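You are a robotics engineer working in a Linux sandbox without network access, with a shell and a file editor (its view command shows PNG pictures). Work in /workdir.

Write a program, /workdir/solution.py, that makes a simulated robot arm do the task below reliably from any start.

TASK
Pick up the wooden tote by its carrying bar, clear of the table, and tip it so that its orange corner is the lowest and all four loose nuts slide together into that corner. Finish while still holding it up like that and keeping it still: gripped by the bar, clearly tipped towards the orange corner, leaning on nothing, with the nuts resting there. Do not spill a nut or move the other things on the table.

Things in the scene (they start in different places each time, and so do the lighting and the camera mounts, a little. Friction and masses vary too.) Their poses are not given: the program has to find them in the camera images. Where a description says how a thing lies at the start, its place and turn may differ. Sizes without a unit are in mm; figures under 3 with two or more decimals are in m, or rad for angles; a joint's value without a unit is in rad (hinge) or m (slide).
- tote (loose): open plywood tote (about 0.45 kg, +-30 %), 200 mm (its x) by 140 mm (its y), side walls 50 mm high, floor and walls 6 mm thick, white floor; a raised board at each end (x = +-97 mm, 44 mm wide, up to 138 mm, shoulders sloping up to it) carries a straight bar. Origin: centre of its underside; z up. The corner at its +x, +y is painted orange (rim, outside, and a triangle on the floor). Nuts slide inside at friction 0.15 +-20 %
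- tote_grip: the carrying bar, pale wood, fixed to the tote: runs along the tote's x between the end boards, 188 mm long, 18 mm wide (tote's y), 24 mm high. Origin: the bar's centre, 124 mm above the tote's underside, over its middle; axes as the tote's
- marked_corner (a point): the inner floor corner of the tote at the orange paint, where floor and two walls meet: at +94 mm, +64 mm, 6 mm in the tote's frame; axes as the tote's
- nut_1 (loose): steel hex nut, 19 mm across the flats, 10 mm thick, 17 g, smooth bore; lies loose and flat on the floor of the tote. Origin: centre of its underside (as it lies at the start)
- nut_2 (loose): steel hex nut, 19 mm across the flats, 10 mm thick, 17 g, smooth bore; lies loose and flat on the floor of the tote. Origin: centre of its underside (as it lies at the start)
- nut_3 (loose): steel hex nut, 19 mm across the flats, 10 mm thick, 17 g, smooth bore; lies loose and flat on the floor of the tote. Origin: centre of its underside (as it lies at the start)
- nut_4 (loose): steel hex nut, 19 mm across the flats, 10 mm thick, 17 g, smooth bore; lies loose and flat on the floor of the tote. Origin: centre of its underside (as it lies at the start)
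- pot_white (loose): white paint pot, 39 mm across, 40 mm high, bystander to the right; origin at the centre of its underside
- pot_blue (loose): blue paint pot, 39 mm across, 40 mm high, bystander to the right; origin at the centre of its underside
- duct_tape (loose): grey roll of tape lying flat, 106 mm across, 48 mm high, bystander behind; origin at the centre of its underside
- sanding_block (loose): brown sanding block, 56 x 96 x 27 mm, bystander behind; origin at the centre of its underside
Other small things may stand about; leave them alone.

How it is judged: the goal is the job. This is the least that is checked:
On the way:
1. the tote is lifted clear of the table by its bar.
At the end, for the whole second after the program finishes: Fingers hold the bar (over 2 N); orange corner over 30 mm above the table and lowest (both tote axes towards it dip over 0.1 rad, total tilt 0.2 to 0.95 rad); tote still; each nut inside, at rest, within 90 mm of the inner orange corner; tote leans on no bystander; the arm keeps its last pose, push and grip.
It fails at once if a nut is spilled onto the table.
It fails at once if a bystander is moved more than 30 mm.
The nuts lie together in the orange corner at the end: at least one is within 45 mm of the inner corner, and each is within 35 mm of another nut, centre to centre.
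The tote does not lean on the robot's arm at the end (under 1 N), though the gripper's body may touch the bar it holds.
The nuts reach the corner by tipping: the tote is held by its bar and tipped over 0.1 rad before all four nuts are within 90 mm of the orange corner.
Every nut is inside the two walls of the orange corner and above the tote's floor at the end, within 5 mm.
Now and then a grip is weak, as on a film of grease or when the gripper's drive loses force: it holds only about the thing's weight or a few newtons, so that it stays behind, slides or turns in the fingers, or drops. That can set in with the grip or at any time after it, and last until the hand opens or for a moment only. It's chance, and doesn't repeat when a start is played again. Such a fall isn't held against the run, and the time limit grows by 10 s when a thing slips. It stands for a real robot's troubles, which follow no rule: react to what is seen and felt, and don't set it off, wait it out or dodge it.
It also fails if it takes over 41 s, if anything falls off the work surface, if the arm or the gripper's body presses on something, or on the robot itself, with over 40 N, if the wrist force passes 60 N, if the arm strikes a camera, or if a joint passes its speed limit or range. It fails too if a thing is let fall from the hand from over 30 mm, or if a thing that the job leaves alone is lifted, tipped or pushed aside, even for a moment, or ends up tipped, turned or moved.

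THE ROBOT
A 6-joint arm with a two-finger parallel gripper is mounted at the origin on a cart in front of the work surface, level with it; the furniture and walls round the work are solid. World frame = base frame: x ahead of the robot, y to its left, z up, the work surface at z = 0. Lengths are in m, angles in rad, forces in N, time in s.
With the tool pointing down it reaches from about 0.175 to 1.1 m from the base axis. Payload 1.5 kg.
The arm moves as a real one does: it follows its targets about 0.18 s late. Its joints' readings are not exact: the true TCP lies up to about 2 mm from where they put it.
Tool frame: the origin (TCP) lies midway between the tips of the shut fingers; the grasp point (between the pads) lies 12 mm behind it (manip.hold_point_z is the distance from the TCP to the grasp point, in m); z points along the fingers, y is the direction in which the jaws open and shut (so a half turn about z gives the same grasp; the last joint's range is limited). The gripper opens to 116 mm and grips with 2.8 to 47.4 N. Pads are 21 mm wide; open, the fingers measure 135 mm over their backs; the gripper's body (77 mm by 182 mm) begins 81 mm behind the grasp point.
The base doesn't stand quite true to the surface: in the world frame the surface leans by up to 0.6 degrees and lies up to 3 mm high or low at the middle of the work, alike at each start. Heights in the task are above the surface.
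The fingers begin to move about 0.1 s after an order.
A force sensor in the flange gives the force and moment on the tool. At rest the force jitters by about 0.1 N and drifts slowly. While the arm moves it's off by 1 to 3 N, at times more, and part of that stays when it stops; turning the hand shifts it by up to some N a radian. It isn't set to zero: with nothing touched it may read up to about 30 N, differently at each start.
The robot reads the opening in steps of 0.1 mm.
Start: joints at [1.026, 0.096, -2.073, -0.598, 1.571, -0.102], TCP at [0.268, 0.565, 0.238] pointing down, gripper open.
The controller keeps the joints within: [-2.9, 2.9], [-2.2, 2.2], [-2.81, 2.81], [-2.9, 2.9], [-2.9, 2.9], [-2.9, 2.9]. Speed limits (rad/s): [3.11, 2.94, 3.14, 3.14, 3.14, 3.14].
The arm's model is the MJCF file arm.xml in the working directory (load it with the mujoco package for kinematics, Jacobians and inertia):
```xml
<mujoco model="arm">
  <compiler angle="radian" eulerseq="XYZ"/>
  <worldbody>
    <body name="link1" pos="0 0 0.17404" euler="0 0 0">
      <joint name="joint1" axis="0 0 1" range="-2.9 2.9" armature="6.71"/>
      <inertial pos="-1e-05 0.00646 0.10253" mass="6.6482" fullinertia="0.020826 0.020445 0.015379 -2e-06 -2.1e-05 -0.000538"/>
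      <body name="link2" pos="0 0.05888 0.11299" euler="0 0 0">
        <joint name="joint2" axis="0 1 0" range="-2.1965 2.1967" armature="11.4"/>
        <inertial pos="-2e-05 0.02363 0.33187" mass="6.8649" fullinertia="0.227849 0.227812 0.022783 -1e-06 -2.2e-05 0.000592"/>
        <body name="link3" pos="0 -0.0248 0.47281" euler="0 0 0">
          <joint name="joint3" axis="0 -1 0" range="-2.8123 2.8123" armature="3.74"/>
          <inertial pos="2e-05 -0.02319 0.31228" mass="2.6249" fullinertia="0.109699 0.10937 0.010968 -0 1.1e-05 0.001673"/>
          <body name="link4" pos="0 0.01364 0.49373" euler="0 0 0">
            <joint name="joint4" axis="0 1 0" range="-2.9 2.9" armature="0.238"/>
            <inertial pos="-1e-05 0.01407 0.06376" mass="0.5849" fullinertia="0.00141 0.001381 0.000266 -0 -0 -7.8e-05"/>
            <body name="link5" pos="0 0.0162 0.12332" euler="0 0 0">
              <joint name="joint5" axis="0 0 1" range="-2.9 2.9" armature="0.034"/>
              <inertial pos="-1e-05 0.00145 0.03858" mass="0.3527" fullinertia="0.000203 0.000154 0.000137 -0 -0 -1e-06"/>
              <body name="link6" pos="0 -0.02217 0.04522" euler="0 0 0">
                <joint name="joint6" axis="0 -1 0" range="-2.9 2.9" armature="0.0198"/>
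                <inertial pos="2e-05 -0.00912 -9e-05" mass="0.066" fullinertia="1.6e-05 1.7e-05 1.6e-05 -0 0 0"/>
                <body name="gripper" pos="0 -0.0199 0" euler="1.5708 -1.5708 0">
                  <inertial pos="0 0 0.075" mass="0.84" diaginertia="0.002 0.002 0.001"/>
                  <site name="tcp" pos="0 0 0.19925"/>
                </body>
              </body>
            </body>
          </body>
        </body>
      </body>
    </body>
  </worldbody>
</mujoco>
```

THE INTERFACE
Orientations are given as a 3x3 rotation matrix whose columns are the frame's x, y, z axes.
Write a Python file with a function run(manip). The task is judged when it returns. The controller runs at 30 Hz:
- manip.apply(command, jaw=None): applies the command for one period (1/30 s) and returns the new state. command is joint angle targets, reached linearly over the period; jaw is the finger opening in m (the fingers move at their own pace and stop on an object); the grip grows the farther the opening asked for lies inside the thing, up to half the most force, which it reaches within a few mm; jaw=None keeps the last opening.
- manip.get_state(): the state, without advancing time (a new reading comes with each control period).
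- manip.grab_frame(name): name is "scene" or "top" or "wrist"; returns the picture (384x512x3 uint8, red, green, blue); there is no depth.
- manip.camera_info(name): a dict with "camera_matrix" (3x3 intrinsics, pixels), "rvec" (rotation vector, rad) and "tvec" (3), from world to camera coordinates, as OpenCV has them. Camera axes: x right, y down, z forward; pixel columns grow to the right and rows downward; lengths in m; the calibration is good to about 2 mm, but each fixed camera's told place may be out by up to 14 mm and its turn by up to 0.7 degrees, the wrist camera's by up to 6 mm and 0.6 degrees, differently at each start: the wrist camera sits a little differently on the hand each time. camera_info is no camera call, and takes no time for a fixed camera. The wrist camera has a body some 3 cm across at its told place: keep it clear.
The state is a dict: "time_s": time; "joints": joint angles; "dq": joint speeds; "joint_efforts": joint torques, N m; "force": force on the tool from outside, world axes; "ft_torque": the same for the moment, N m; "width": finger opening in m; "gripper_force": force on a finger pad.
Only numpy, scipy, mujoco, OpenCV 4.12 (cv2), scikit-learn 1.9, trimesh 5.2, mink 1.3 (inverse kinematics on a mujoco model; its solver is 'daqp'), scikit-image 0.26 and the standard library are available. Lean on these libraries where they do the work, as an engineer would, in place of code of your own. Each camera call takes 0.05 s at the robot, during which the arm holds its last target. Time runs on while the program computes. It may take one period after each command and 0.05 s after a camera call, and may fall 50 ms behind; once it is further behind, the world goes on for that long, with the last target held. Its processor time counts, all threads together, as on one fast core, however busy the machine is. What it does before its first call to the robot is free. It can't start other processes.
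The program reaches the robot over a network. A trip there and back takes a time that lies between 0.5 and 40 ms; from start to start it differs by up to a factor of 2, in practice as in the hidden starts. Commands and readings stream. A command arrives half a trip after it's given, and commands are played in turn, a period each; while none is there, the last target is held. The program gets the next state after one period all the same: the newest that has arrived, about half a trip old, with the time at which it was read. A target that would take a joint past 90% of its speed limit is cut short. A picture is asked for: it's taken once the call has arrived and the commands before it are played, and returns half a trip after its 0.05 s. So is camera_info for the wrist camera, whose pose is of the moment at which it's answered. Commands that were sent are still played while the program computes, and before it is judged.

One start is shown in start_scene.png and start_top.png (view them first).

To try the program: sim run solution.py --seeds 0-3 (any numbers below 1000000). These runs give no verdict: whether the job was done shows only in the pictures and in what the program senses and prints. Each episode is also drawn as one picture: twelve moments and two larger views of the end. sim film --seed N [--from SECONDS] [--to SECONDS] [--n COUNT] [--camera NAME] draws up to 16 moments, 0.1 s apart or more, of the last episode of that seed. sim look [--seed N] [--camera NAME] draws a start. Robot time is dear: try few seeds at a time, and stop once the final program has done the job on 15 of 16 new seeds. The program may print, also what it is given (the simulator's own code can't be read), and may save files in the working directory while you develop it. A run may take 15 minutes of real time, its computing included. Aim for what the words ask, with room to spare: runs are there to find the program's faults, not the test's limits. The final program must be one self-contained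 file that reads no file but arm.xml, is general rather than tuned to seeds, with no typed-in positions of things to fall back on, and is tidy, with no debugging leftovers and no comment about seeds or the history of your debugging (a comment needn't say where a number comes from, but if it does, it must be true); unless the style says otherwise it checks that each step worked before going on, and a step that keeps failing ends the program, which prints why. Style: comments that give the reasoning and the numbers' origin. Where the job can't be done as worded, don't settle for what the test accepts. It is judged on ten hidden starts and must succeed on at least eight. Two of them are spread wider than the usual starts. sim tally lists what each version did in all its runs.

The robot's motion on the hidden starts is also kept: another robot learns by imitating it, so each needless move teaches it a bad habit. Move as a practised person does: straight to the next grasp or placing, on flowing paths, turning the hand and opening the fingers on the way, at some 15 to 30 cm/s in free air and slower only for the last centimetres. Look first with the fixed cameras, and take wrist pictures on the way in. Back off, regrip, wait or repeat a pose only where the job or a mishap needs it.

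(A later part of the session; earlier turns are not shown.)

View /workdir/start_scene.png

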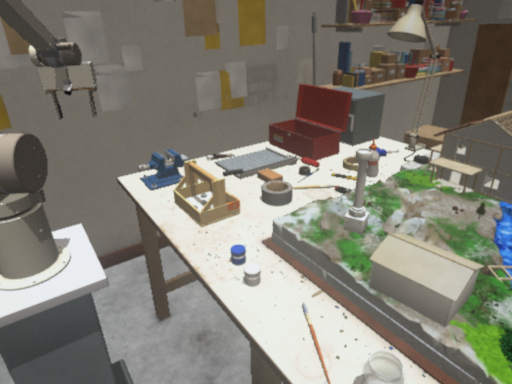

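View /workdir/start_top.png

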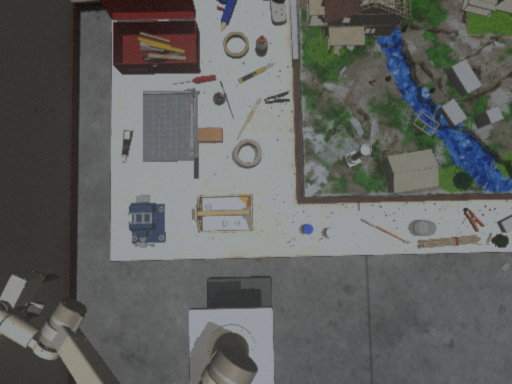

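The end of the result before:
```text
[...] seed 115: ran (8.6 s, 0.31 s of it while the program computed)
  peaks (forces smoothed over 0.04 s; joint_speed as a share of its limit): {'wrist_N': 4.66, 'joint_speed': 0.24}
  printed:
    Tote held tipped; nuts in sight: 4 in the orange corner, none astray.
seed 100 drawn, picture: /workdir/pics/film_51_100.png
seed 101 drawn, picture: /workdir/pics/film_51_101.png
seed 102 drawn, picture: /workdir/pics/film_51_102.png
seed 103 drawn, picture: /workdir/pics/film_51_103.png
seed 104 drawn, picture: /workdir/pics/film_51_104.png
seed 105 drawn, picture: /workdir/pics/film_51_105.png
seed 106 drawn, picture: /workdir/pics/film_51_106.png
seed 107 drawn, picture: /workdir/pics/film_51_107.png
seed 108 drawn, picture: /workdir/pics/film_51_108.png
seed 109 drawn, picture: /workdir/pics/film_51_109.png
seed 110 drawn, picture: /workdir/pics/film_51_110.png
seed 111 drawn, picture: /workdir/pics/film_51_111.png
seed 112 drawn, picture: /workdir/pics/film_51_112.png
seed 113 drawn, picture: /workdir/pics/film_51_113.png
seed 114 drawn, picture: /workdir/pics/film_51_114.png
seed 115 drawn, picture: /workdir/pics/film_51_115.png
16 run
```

```bash
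cd /workdir; python - <<'E'
import cv2,numpy as np
a=[cv2.imread(f'pics/film_51_{s}.png') for s in range(100,116)]
def til(t,n,f):cv2.imwrite(f,np.vstack([np.hstack(t[i:i+n]) for i in range(0,16,n)]))
til([cv2.resize(x[680:1080,150:430],None,fx=1.25,fy=1.25) for x in a],4,'m.png')
til([cv2.resize(np.hstack([x[50:200,70:220],x[500:650,970:1120]]),None,fx=1.7,fy=1.7,interpolation=cv2.INTER_CUBIC) for x in a],4,'m2.png')
E
sim tally; python -m pyflakes solution.py 2>&1|head; sed -n '300,$p' solution.py
```

View /workdir/m.png

View /workdir/m2.png

```text
version 1, cap.py: 1 runs, on seeds 0; peak wrist force 0 N, highest fall 0 mm, largest shift of a thing to be left alone 0 mm
version 2, cap.py: 11 runs, on seeds 1-11; peak wrist force 0 N, highest fall 0 mm, largest shift of a thing to be left alone 0 mm
version 3, dev.py: 3 runs, on seeds 2-4; peak wrist force 7 N, highest fall 2 mm, largest shift of a thing to be left alone 0 mm
version 4, logged.py: 6 runs, on seeds 5-10; peak wrist force 7 N, highest fall 4 mm, largest shift of a thing to be left alone 0 mm
version 5, logged.py: 8 runs, on seeds 11-18; peak wrist force 7 N, highest fall 4 mm, largest shift of a thing to be left alone 0 mm
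version 6, fault1.py: 1 runs, on seeds 19; peak wrist force 6 N, highest fall 60 mm, largest shift of a thing to be left alone 0 mm
version 7, fault2.py: 1 runs, on seeds 20; peak wrist force 6 N, highest fall 2 mm, largest shift of a thing to be left alone 0 mm
version 8, fault3.py: 1 runs, on seeds 21; peak wrist force 7 N, highest fall 4 mm, largest shift of a thing to be left alone 0 mm
version 9, fault4.py: 1 runs, on seeds 22; peak wrist force 6 N, highest fall 3 mm, largest shift of a thing to be left alone 0 mm
version 10, fault5.py: 2 runs, on seeds 23-24; peak wrist force 8 N, highest fall 4 mm, largest shift of a thing to be left alone 0 mm
version 11, solution.py as it stands: 16 runs, on seeds 100-115; peak wrist force 7 N, highest fall 4 mm, largest shift of a thing to be left alone 0 mm
    return tops[tuple(peaks.T)]


# --------------------------------------------------------------------- robot

class Robot:
    """Tool-pose commands and calibrated pictures on top of manip."""

    def __init__(self, manip):
        model = mujoco.MjModel.from_xml_path("arm.xml")
        self.arm = mink.Configuration(model)
        self.task = mink.FrameTask("tcp", "site", position_cost=1.0, orientation_cost=0.3)
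        self.limits = [mink.ConfigurationLimit(model, min_distance_from_limits=0.05)]
        self.manip = manip
        self.state = manip.get_state()
        self.command = self.state["joints"]
        self.target = self.tool()
        info = manip.camera_info("wrist")
        self.intrinsics = info["camera_matrix"]
        self.mount = inv(self.target) @ camera_pose(info)
        self.centre_wrist_camera()

    def tool(self, joints=None):
        self.arm.update(self.state["joints"] if joints is None else joints)
        return self.arm.get_transform_frame_to_world("tcp", "site").as_matrix()

    def solve(self, target, rounds=3):
        """Joint angles for a tool pose, starting from those last commanded."""
        self.arm.update(self.command)
        self.task.set_target(mink.SE3.from_matrix(target))
        for _ in range(rounds):
            change = mink.solve_ik(self.arm, [self.task], 1.0, "daqp",
                                   damping=1e-5, limits=self.limits)
            self.arm.integrate_inplace(change, 1.0)
        return self.arm.q

    def step(self, target, jaw=None):
        self.target, self.command = target, self.solve(target)
        self.state = self.manip.apply(self.command, jaw)

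    def line(self, goal, speed=0.15):
        """Targets for a straight, eased move at this mean speed, or 0.6 rad/s."""
        start = self.target
        duration = max(norm(goal[:3, 3] - start[:3, 3]) / speed,
                       norm(turn_between(start, goal)) / 0.6, 0.2)
        return [blend(start, goal, ease(t / duration)) for t in ticks(duration)]

    def hold(self, duration):
        for _ in ticks(duration):
            self.step(self.target)

    def top_view(self):
        info = self.manip.camera_info("top")
        return View(self.manip.grab_frame("top"), info["camera_matrix"], camera_pose(info))

    def wrist_view(self):
        image = self.manip.grab_frame("wrist")
        self.state = self.manip.get_state()
        # The picture is older than this reading by the length of the call.
        tool = self.tool(self.state["joints"] - CAMERA_CALL * self.state["dq"])
        view = View(image, self.intrinsics, tool @ self.mount)
        # The fingers and the gripper's body, padded for the mount's error.
        gap = self.state["width"] / 2
        for side in (1, -1):
            view.hide(carry(tool, [(x * half, side * (gap + y), z) for x in (1, -1)
                                   for z, half, back in ((0.002, 0.012, 0.009), (-0.09, 0.015, 0.013))
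                                   for y in (-0.003, back)]))
        view.hide(carry(tool, list(itertools.product((-0.036, 0.036), (-0.091, 0.091),
                                                     (-0.125, -0.120)))))
        return view

    def centre_wrist_camera(self):
        """Take out the mount's sideways error: the dark pads lie evenly about the TCP."""
        view = self.wrist_view()
        offsets = np.linspace(-0.011, 0.011, 45)
        edges = []
        for side in (1, -1):
            tip = grid(np.linspace(-0.004, 0.004, 9), side * self.state["width"] / 2 + offsets, 0)
            profile = view.sample(view.brightness, carry(self.tool(), tip)).mean(0)
            edges.append(offsets[np.argmin(side * np.gradient(profile))])
        if np.ptp(edges) < 0.006:       # the two fingers agree
            self.mount[1, 3] -= np.mean(edges)

    def on_bar(self):
        return self.state["width"] > BAR_WIDTH - 0.005

    def check_grip(self):
        if not self.on_bar():
            raise Slip("the bar is not between the fingers")
        if self.state["gripper_force"] < FIRM_GRIP:
            raise Slip(f"the grip is only {self.state['gripper_force']:.1f} N")
        if abs(self.state["width"] - BAR_WIDTH) > 0.003:
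            raise Slip("the bar sits askew in the fingers")


def ticks(duration):
    return DT * np.arange(1, np.ceil(duration / DT) + 1)


# ----------------------------------------------------------------- the steps

def choose_grasp(tote, tool):
    """The tool's pose in the tote's frame: of the two, the one with less turning."""
    def cost(grasp):
        goal = tote @ grasp
        # Pointing down, joint 6 is about the hand's turn from the radial
        # direction. Up to 2.25 of its 2.9 leaves room for tipping.
        radial = pose((0, 0, np.arctan2(goal[1, 3], goal[0, 3])))
        return abs(heading(inv(radial) @ goal)) > 2.25, norm(turn_between(tool, goal))

    return min((pose((np.pi, 0, 0), GRIP), pose((0, np.pi, 0), GRIP)), key=cost)


def swoop(start, goal):
    """Targets that run to above the goal and round off into a straight descent."""
    first, last = start[:3, 3], goal[:3, 3]
    above = last + (0, 0, HOVER)
    radius = 0.07           # the descent is plumb before the tips reach the bar
    entry = above + (first - above) * radius / max(norm(first - above), radius)
    u = np.linspace(0, 1, 60)[:, None]
    bend = (1 - u) ** 2 * entry + 2 * u * (1 - u) * above + u ** 2 * (above - (0, 0, radius))
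    path = np.vstack([first, bend, last])
    length = np.r_[0, np.cumsum(norm(np.diff(path, axis=0), axis=1))]
    # Speed up at 0.8 m/s^2 and brake at 0.18, which is 10 cm/s as the tips pass the bar.
    gone = np.linspace(0, length[-1], 400)
    speed = np.sqrt(2 * np.minimum(0.8 * gone, 0.18 * gone[::-1])).clip(0, SPEED)
    clock = np.r_[0, np.cumsum(2 * np.diff(gone) / (speed[1:] + speed[:-1]))]
    for distance in np.interp(ticks(clock[-1]), clock, gone):
        target = blend(start, goal, ease(distance, 0, 0.75 * length[-1]))
        target[:3, 3] = [np.interp(distance, length, axis) for axis in path.T]
        yield target


def standing(tote):
    """A fitted pose put flat on the table under its bar; None unless it is upright."""
    if tote is None or tote[2, 2] < np.cos(0.25):
        return None
    return pose((0, 0, heading(tote)), carry(tote, BAR) * (1, 1, 0))


def look_from_above(robot, tote):
    """Rise clear of the tote's last known place and find it with the wrist camera."""
    grasp = choose_grasp(tote, robot.target)
    for height in (HOVER, HOVER + 0.12):
        for target in robot.line(raised(tote @ grasp, height)):
            robot.step(target, JAW_OPEN)
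        robot.hold(LAG)
        view = robot.wrist_view()
        found = search_tote(view, tote[:2, 3], (0.22, 0.22))
        if found is not None:
            found = standing(fit_tote(view, found))
        if found is not None:
            return found
    raise Failure("no upright tote is to be seen under the hand")


def reach(robot, tote, grasp, correct_aim):
    """Bring the fingers round the bar. Returns the tote's pose, or None if unsure of it."""
    goal = tote @ grasp
    # At the upper height the wrist camera has the whole tote in view; at the
    # lower the tips are still 18 mm above the bar.
    look_at, aimed_by = HOVER - 0.015, 0.05
    aim = goal
    for target in swoop(robot.target, goal):
        height = target[2, 3] - goal[2, 3]
        if correct_aim and height < look_at:
            tote = standing(fit_tote(robot.wrist_view(), tote, AIM_ERRORS))
            if tote is None:
                return None
            aim, correct_aim = tote @ grasp, False
        if height > aimed_by:
            free = robot.state["force"][2]
        elif robot.state["force"][2] - free > BLOCKED:
            return None
        correction = blend(goal, aim, ease(height, look_at, aimed_by)) @ inv(goal)
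        robot.step(correction @ target, JAW_OPEN if correct_aim else JAW_READY)
    return tote


def grip(robot):
    """Shut the fingers until they have pressed firmly for three readings."""
    firm = 0
    for _ in ticks(1.0):
        robot.step(robot.target, 0.0)
        firm = firm + 1 if robot.state["gripper_force"] > FIRM_GRIP else 0
        if firm == 3:
            break
    robot.check_grip()


def carry_through(robot, targets):
    """Follow targets with the tote in hand; stop if the grip is bad thrice running."""
    bad = 0
    for target in targets:
        robot.step(target)
        try:
            robot.check_grip()
            bad = 0
        except Slip:
            bad += 1
            if bad == 3:
                raise


def tipped(tote, dip_x, dip_y, corner_height):
    """The tote tipped about the middle of its tray, so that it stays over its own place."""
    frame = tote @ about((0, 0, RIM_Z / 2), (-dip_y, dip_x, 0))
    return raised(frame, corner_height - carry(frame, CORNER)[2])


def elbow_room(robot, goal):
    """The least shift of a tool pose that keeps the elbow 0.16 rad inside its range.

    Only a near tote tipped towards the base needs any. It goes up as well as
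    ahead, to stay well above what stands behind it.
    """
    for distance in np.arange(0, 0.25, 0.02):
        shift = distance * np.array([0.8, 0.0, 0.6])
        if robot.solve(pose(pos=shift) @ goal, rounds=6)[2] > -2.65:
            return shift
    raise Failure("the tote is too near the base to be tipped")


def lift_and_tip(robot, tote, grasp):
    """Lift, and begin to tip once the tote is some 3 cm up.

    The dip along the bar leads. That sends the nuts down the tote's diagonal
    into a heap, where equal dips would queue them along the long wall.
    """
    shift = elbow_room(robot, tipped(tote, DIP_X, DIP_Y, CORNER_HEIGHT) @ grasp)
    carry_through(robot, (
        pose(pos=shift * ease(t, 0.6, 2.0))
        @ tipped(tote, DIP_X * ease(t, 0.35, 1.85), DIP_Y * ease(t, 0.4, 2.0),
                 CORNER[2] + (CORNER_HEIGHT - CORNER[2]) * ease(t, 0, 0.75)) @ grasp
        for t in ticks(2.0 + 2 * LAG)))


def inspect(robot, expected, nudges=NO_NUDGE):
    """The held tote's pose (like expected, in the tool's frame) and the nuts in sight."""
    view = robot.wrist_view()
    tote = fit_tote(view, robot.tool() @ expected, nudges)
    if tote is None:
        raise Slip("the tote is not where the hand should hold it")
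    held = robot.mount @ view.from_world @ tote
    # The nuts need steeper dips than the 0.1 asked for to stay pressed together.
    if max(tote[2, :2]) > -0.22 or tote[2, 2] < np.cos(0.8) or carry(tote, CORNER)[2] < 0.045:
        raise Slip("the tote has turned or sunk in the fingers")
    if inv(held)[2, 3] > BAR[2] - 0.008:
        raise Slip("the bar has slid to the fingertips")
    return held, find_nuts(view, tote)


def confirm(robot, grasp):
    """Check that the tote sits still in the hand; tip further and back if a nut lags."""
    for shakes_left in (2, 1, 0):
        before, _ = inspect(robot, inv(grasp), SLIPS)
        carry_through(robot, [robot.target] * 12)
        held, nuts = inspect(robot, before)
        if norm(underside(held) - underside(before), axis=1).max() > 0.004:
            raise Slip("the tote is creeping in the fingers")
        robot.check_grip()
        # Four touching nuts in a row reach 78 mm from the corner. The fingers
        # hide part of the floor, so strays are looked for, not a count of four.
        distances = norm((nuts - CORNER)[:, :2], axis=1)
        if (distances < 0.085).all():
            print(f"Tote held tipped; nuts in sight: {len(nuts)} in the orange corner, none astray.")
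            return
        if shakes_left:
            rest = robot.target
            steeper = rest @ inv(grasp) @ about(CORNER, (-0.13, 0.13, 0)) @ grasp
            carry_through(robot, robot.line(pose(pos=elbow_room(robot, steeper)) @ steeper))
            carry_through(robot, robot.line(rest))
    raise Failure("a nut stays away from the orange corner")


def set_down(robot, tote, grasp, unloaded):
    """Stand the tote where it came from, if it is still in the hand, and let go.

    unloaded is the vertical force reading of the empty hand.
    """
    goal = tote @ grasp
    # A tote that has slid in the fingers lands up to 30 mm early: go slowly there.
    height = min(0.035, robot.tool()[2, 3] - goal[2, 3])
    for stop, speed in ((raised(goal, height), 0.15), (goal, 0.03)):
        for target in robot.line(stop, speed):
            if not robot.on_bar() or robot.state["force"][2] - unloaded > 5:
                robot.target = blend(robot.target, robot.tool(), 0.5)
                break
            robot.step(target)
    for _ in ticks(1.0):
        robot.step(robot.target, JAW_READY)
        if robot.state["width"] > JAW_READY - 0.005:
            break


def reach_again(robot, tote, grasp):
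    """After a mishap, find the tote and reach for it. Returns it (or None) and the grasp."""
    seen = standing(fit_tote(robot.wrist_view(), tote, AIM_ERRORS))
    if seen is not None:
        goal = seen @ grasp
        sideways = (inv(seen) @ robot.target)[1, 3]
        # With the bar still in line with the gap there is no need to back off.
        if abs(sideways) < 0.012 and norm(turn_between(robot.target, goal)) < 0.2:
            free = robot.state["force"][2]
            for target in robot.line(goal, 0.08):
                robot.step(target, JAW_READY)
                if robot.state["force"][2] - free > BLOCKED:
                    return None, grasp
            return seen, grasp
    tote = look_from_above(robot, tote)
    grasp = choose_grasp(tote, robot.target)
    return reach(robot, tote, grasp, correct_aim=False), grasp


def tip_tote(robot):
    # The search covers the part of the bench in easy reach.
    tote = search_tote(robot.top_view(), (0.58, 0.0), (0.36, 0.50))
    if tote is None:
        raise Failure("the top camera shows no tote")
    grasp = choose_grasp(tote, robot.target)
    for attempt in range(ATTEMPTS):
        if attempt == 0:
            reached = reach(robot, tote, grasp, correct_aim=True)
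        else:
            reached, grasp = reach_again(robot, tote, grasp)
        if reached is None:
            print("The bar was not where expected.")
            continue
        tote, unloaded = reached, robot.state["force"][2]
        try:
            grip(robot)
            lift_and_tip(robot, tote, grasp)
            confirm(robot, grasp)
            return
        except Slip as slip:
            print(f"Slip at {robot.state['time_s']:.1f} s: {slip}.")
            set_down(robot, tote, grasp, unloaded)
    raise Failure(f"no sound grip on the bar in {ATTEMPTS} attempts")


def run(manip):
    cv2.setNumThreads(1)    # every thread's time counts
    try:
        tip_tote(Robot(manip))
    except Failure as failure:
        print(f"Stopped: {failure}.")
```

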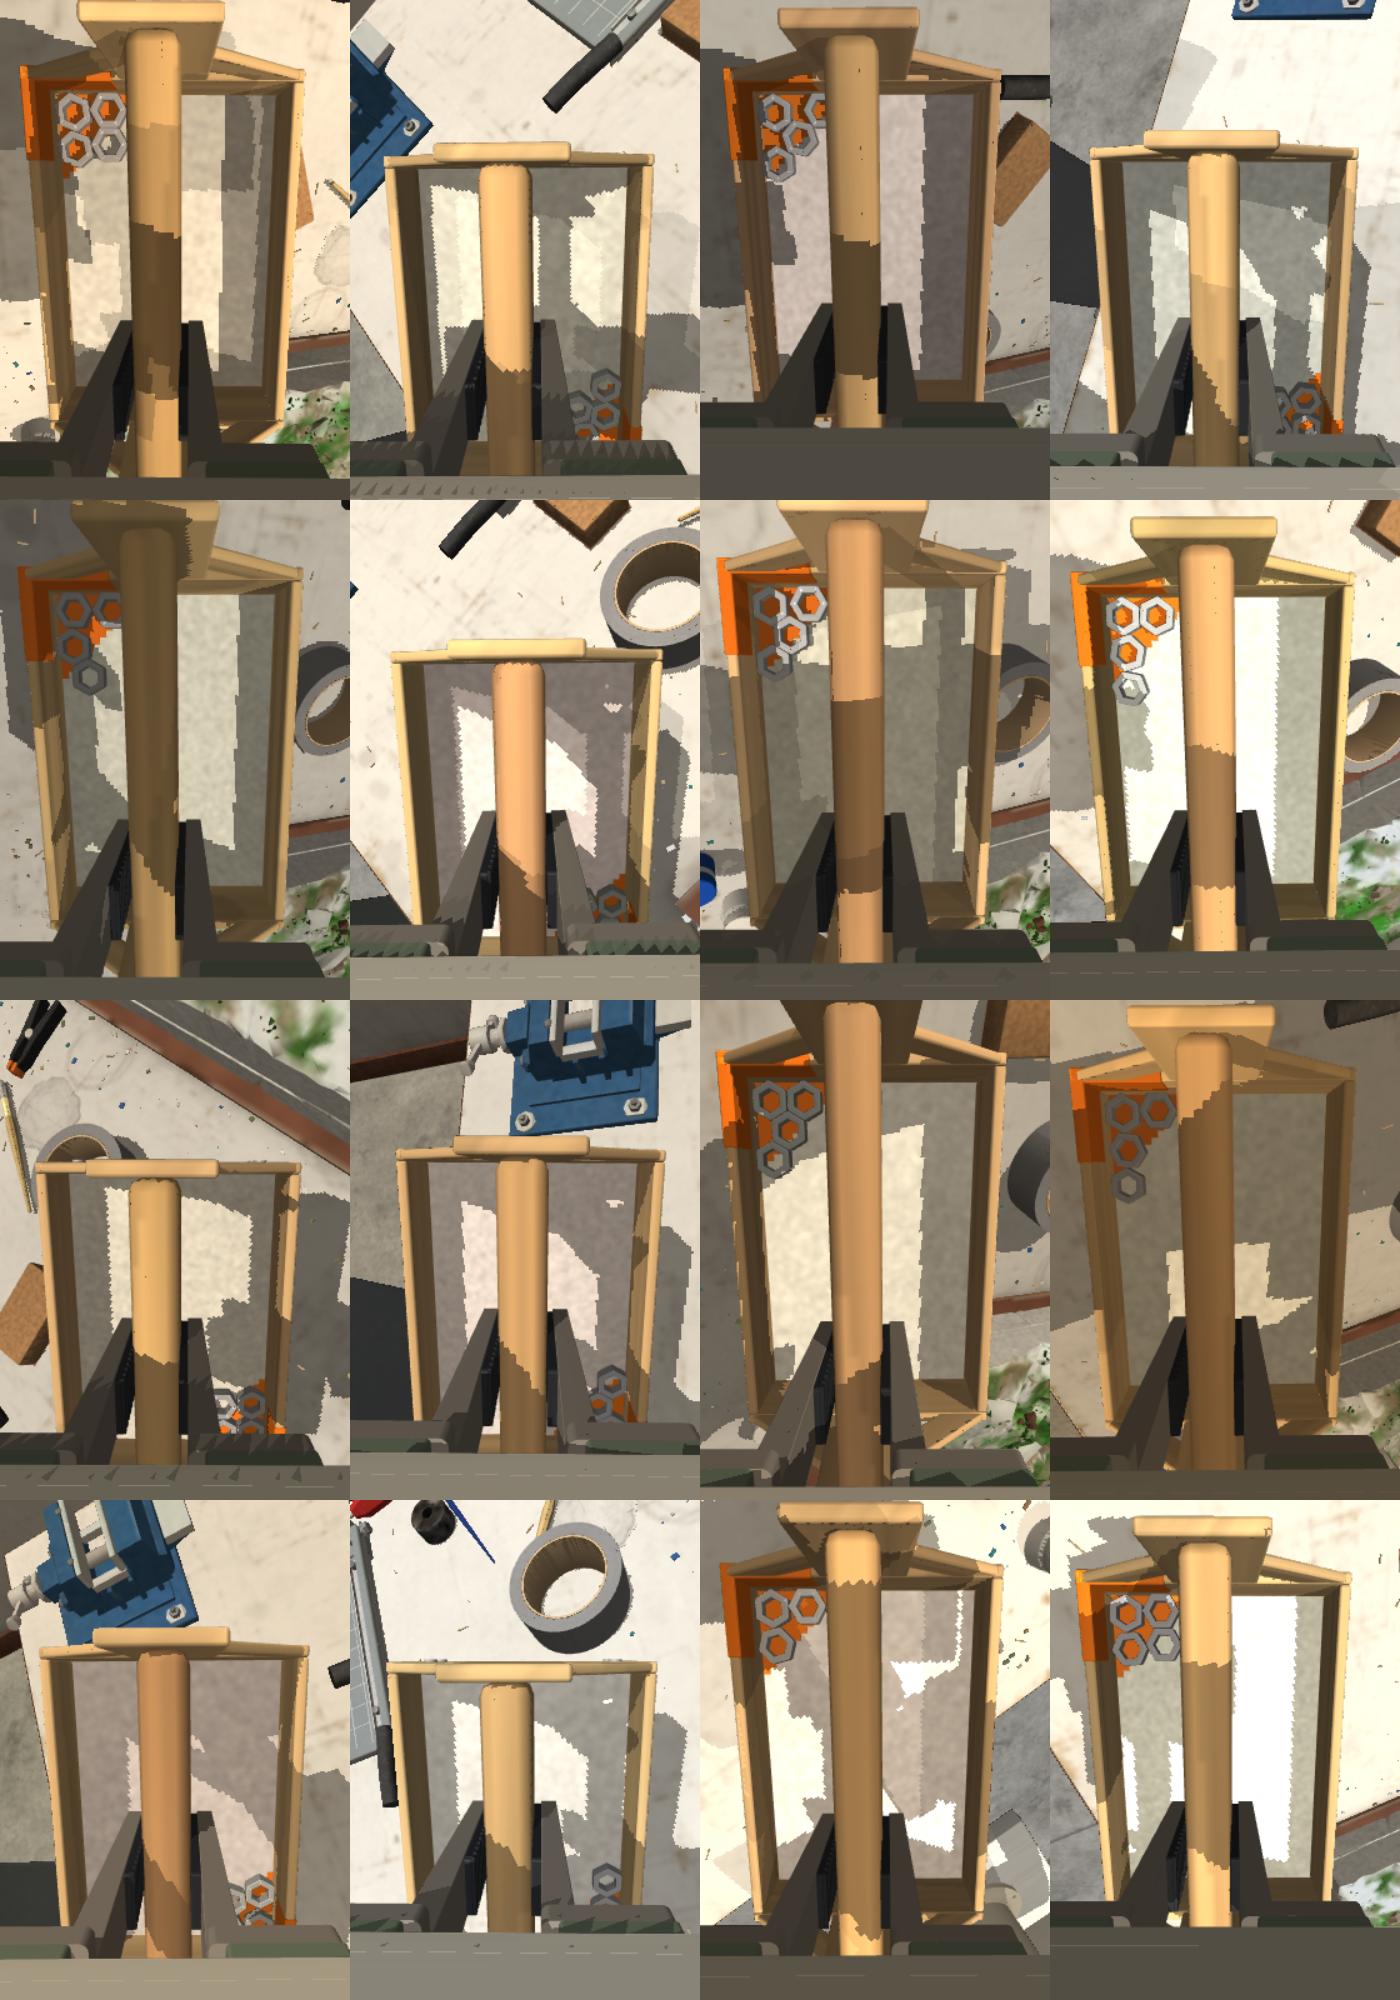

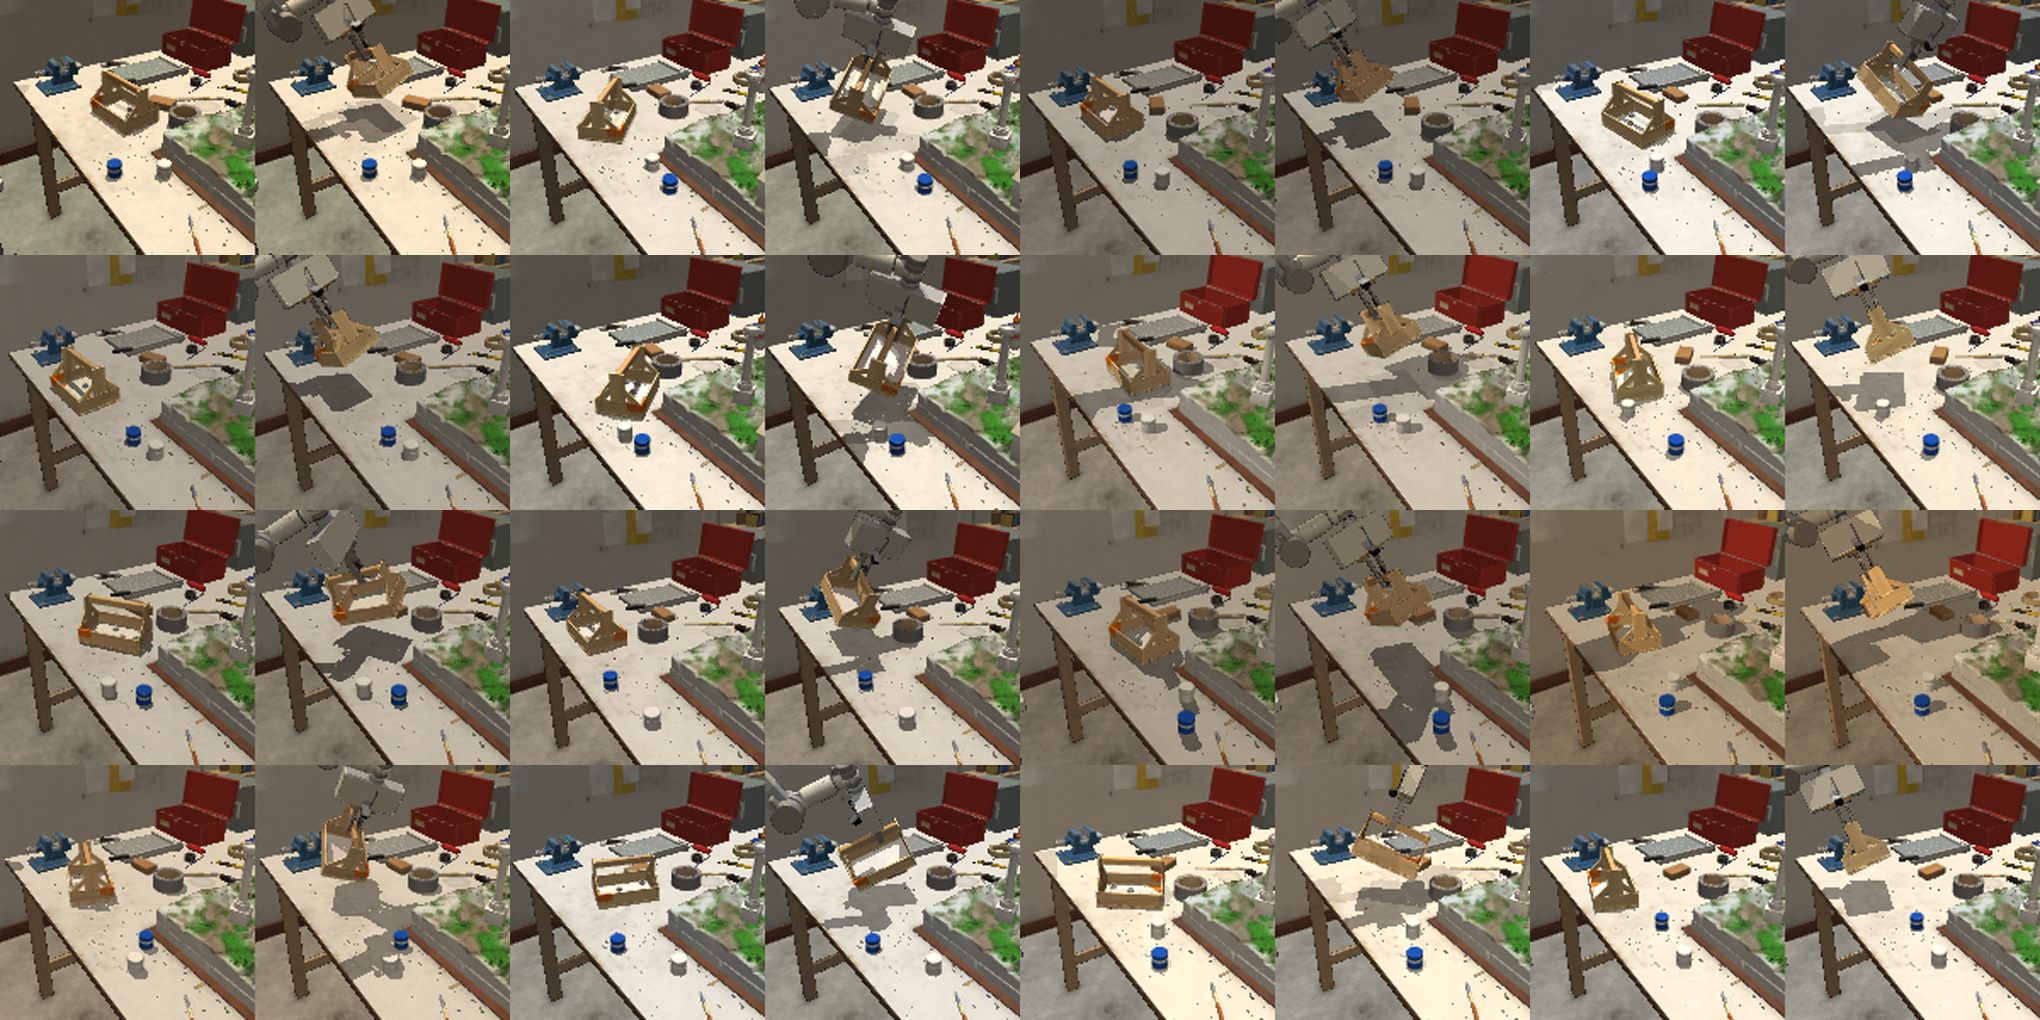

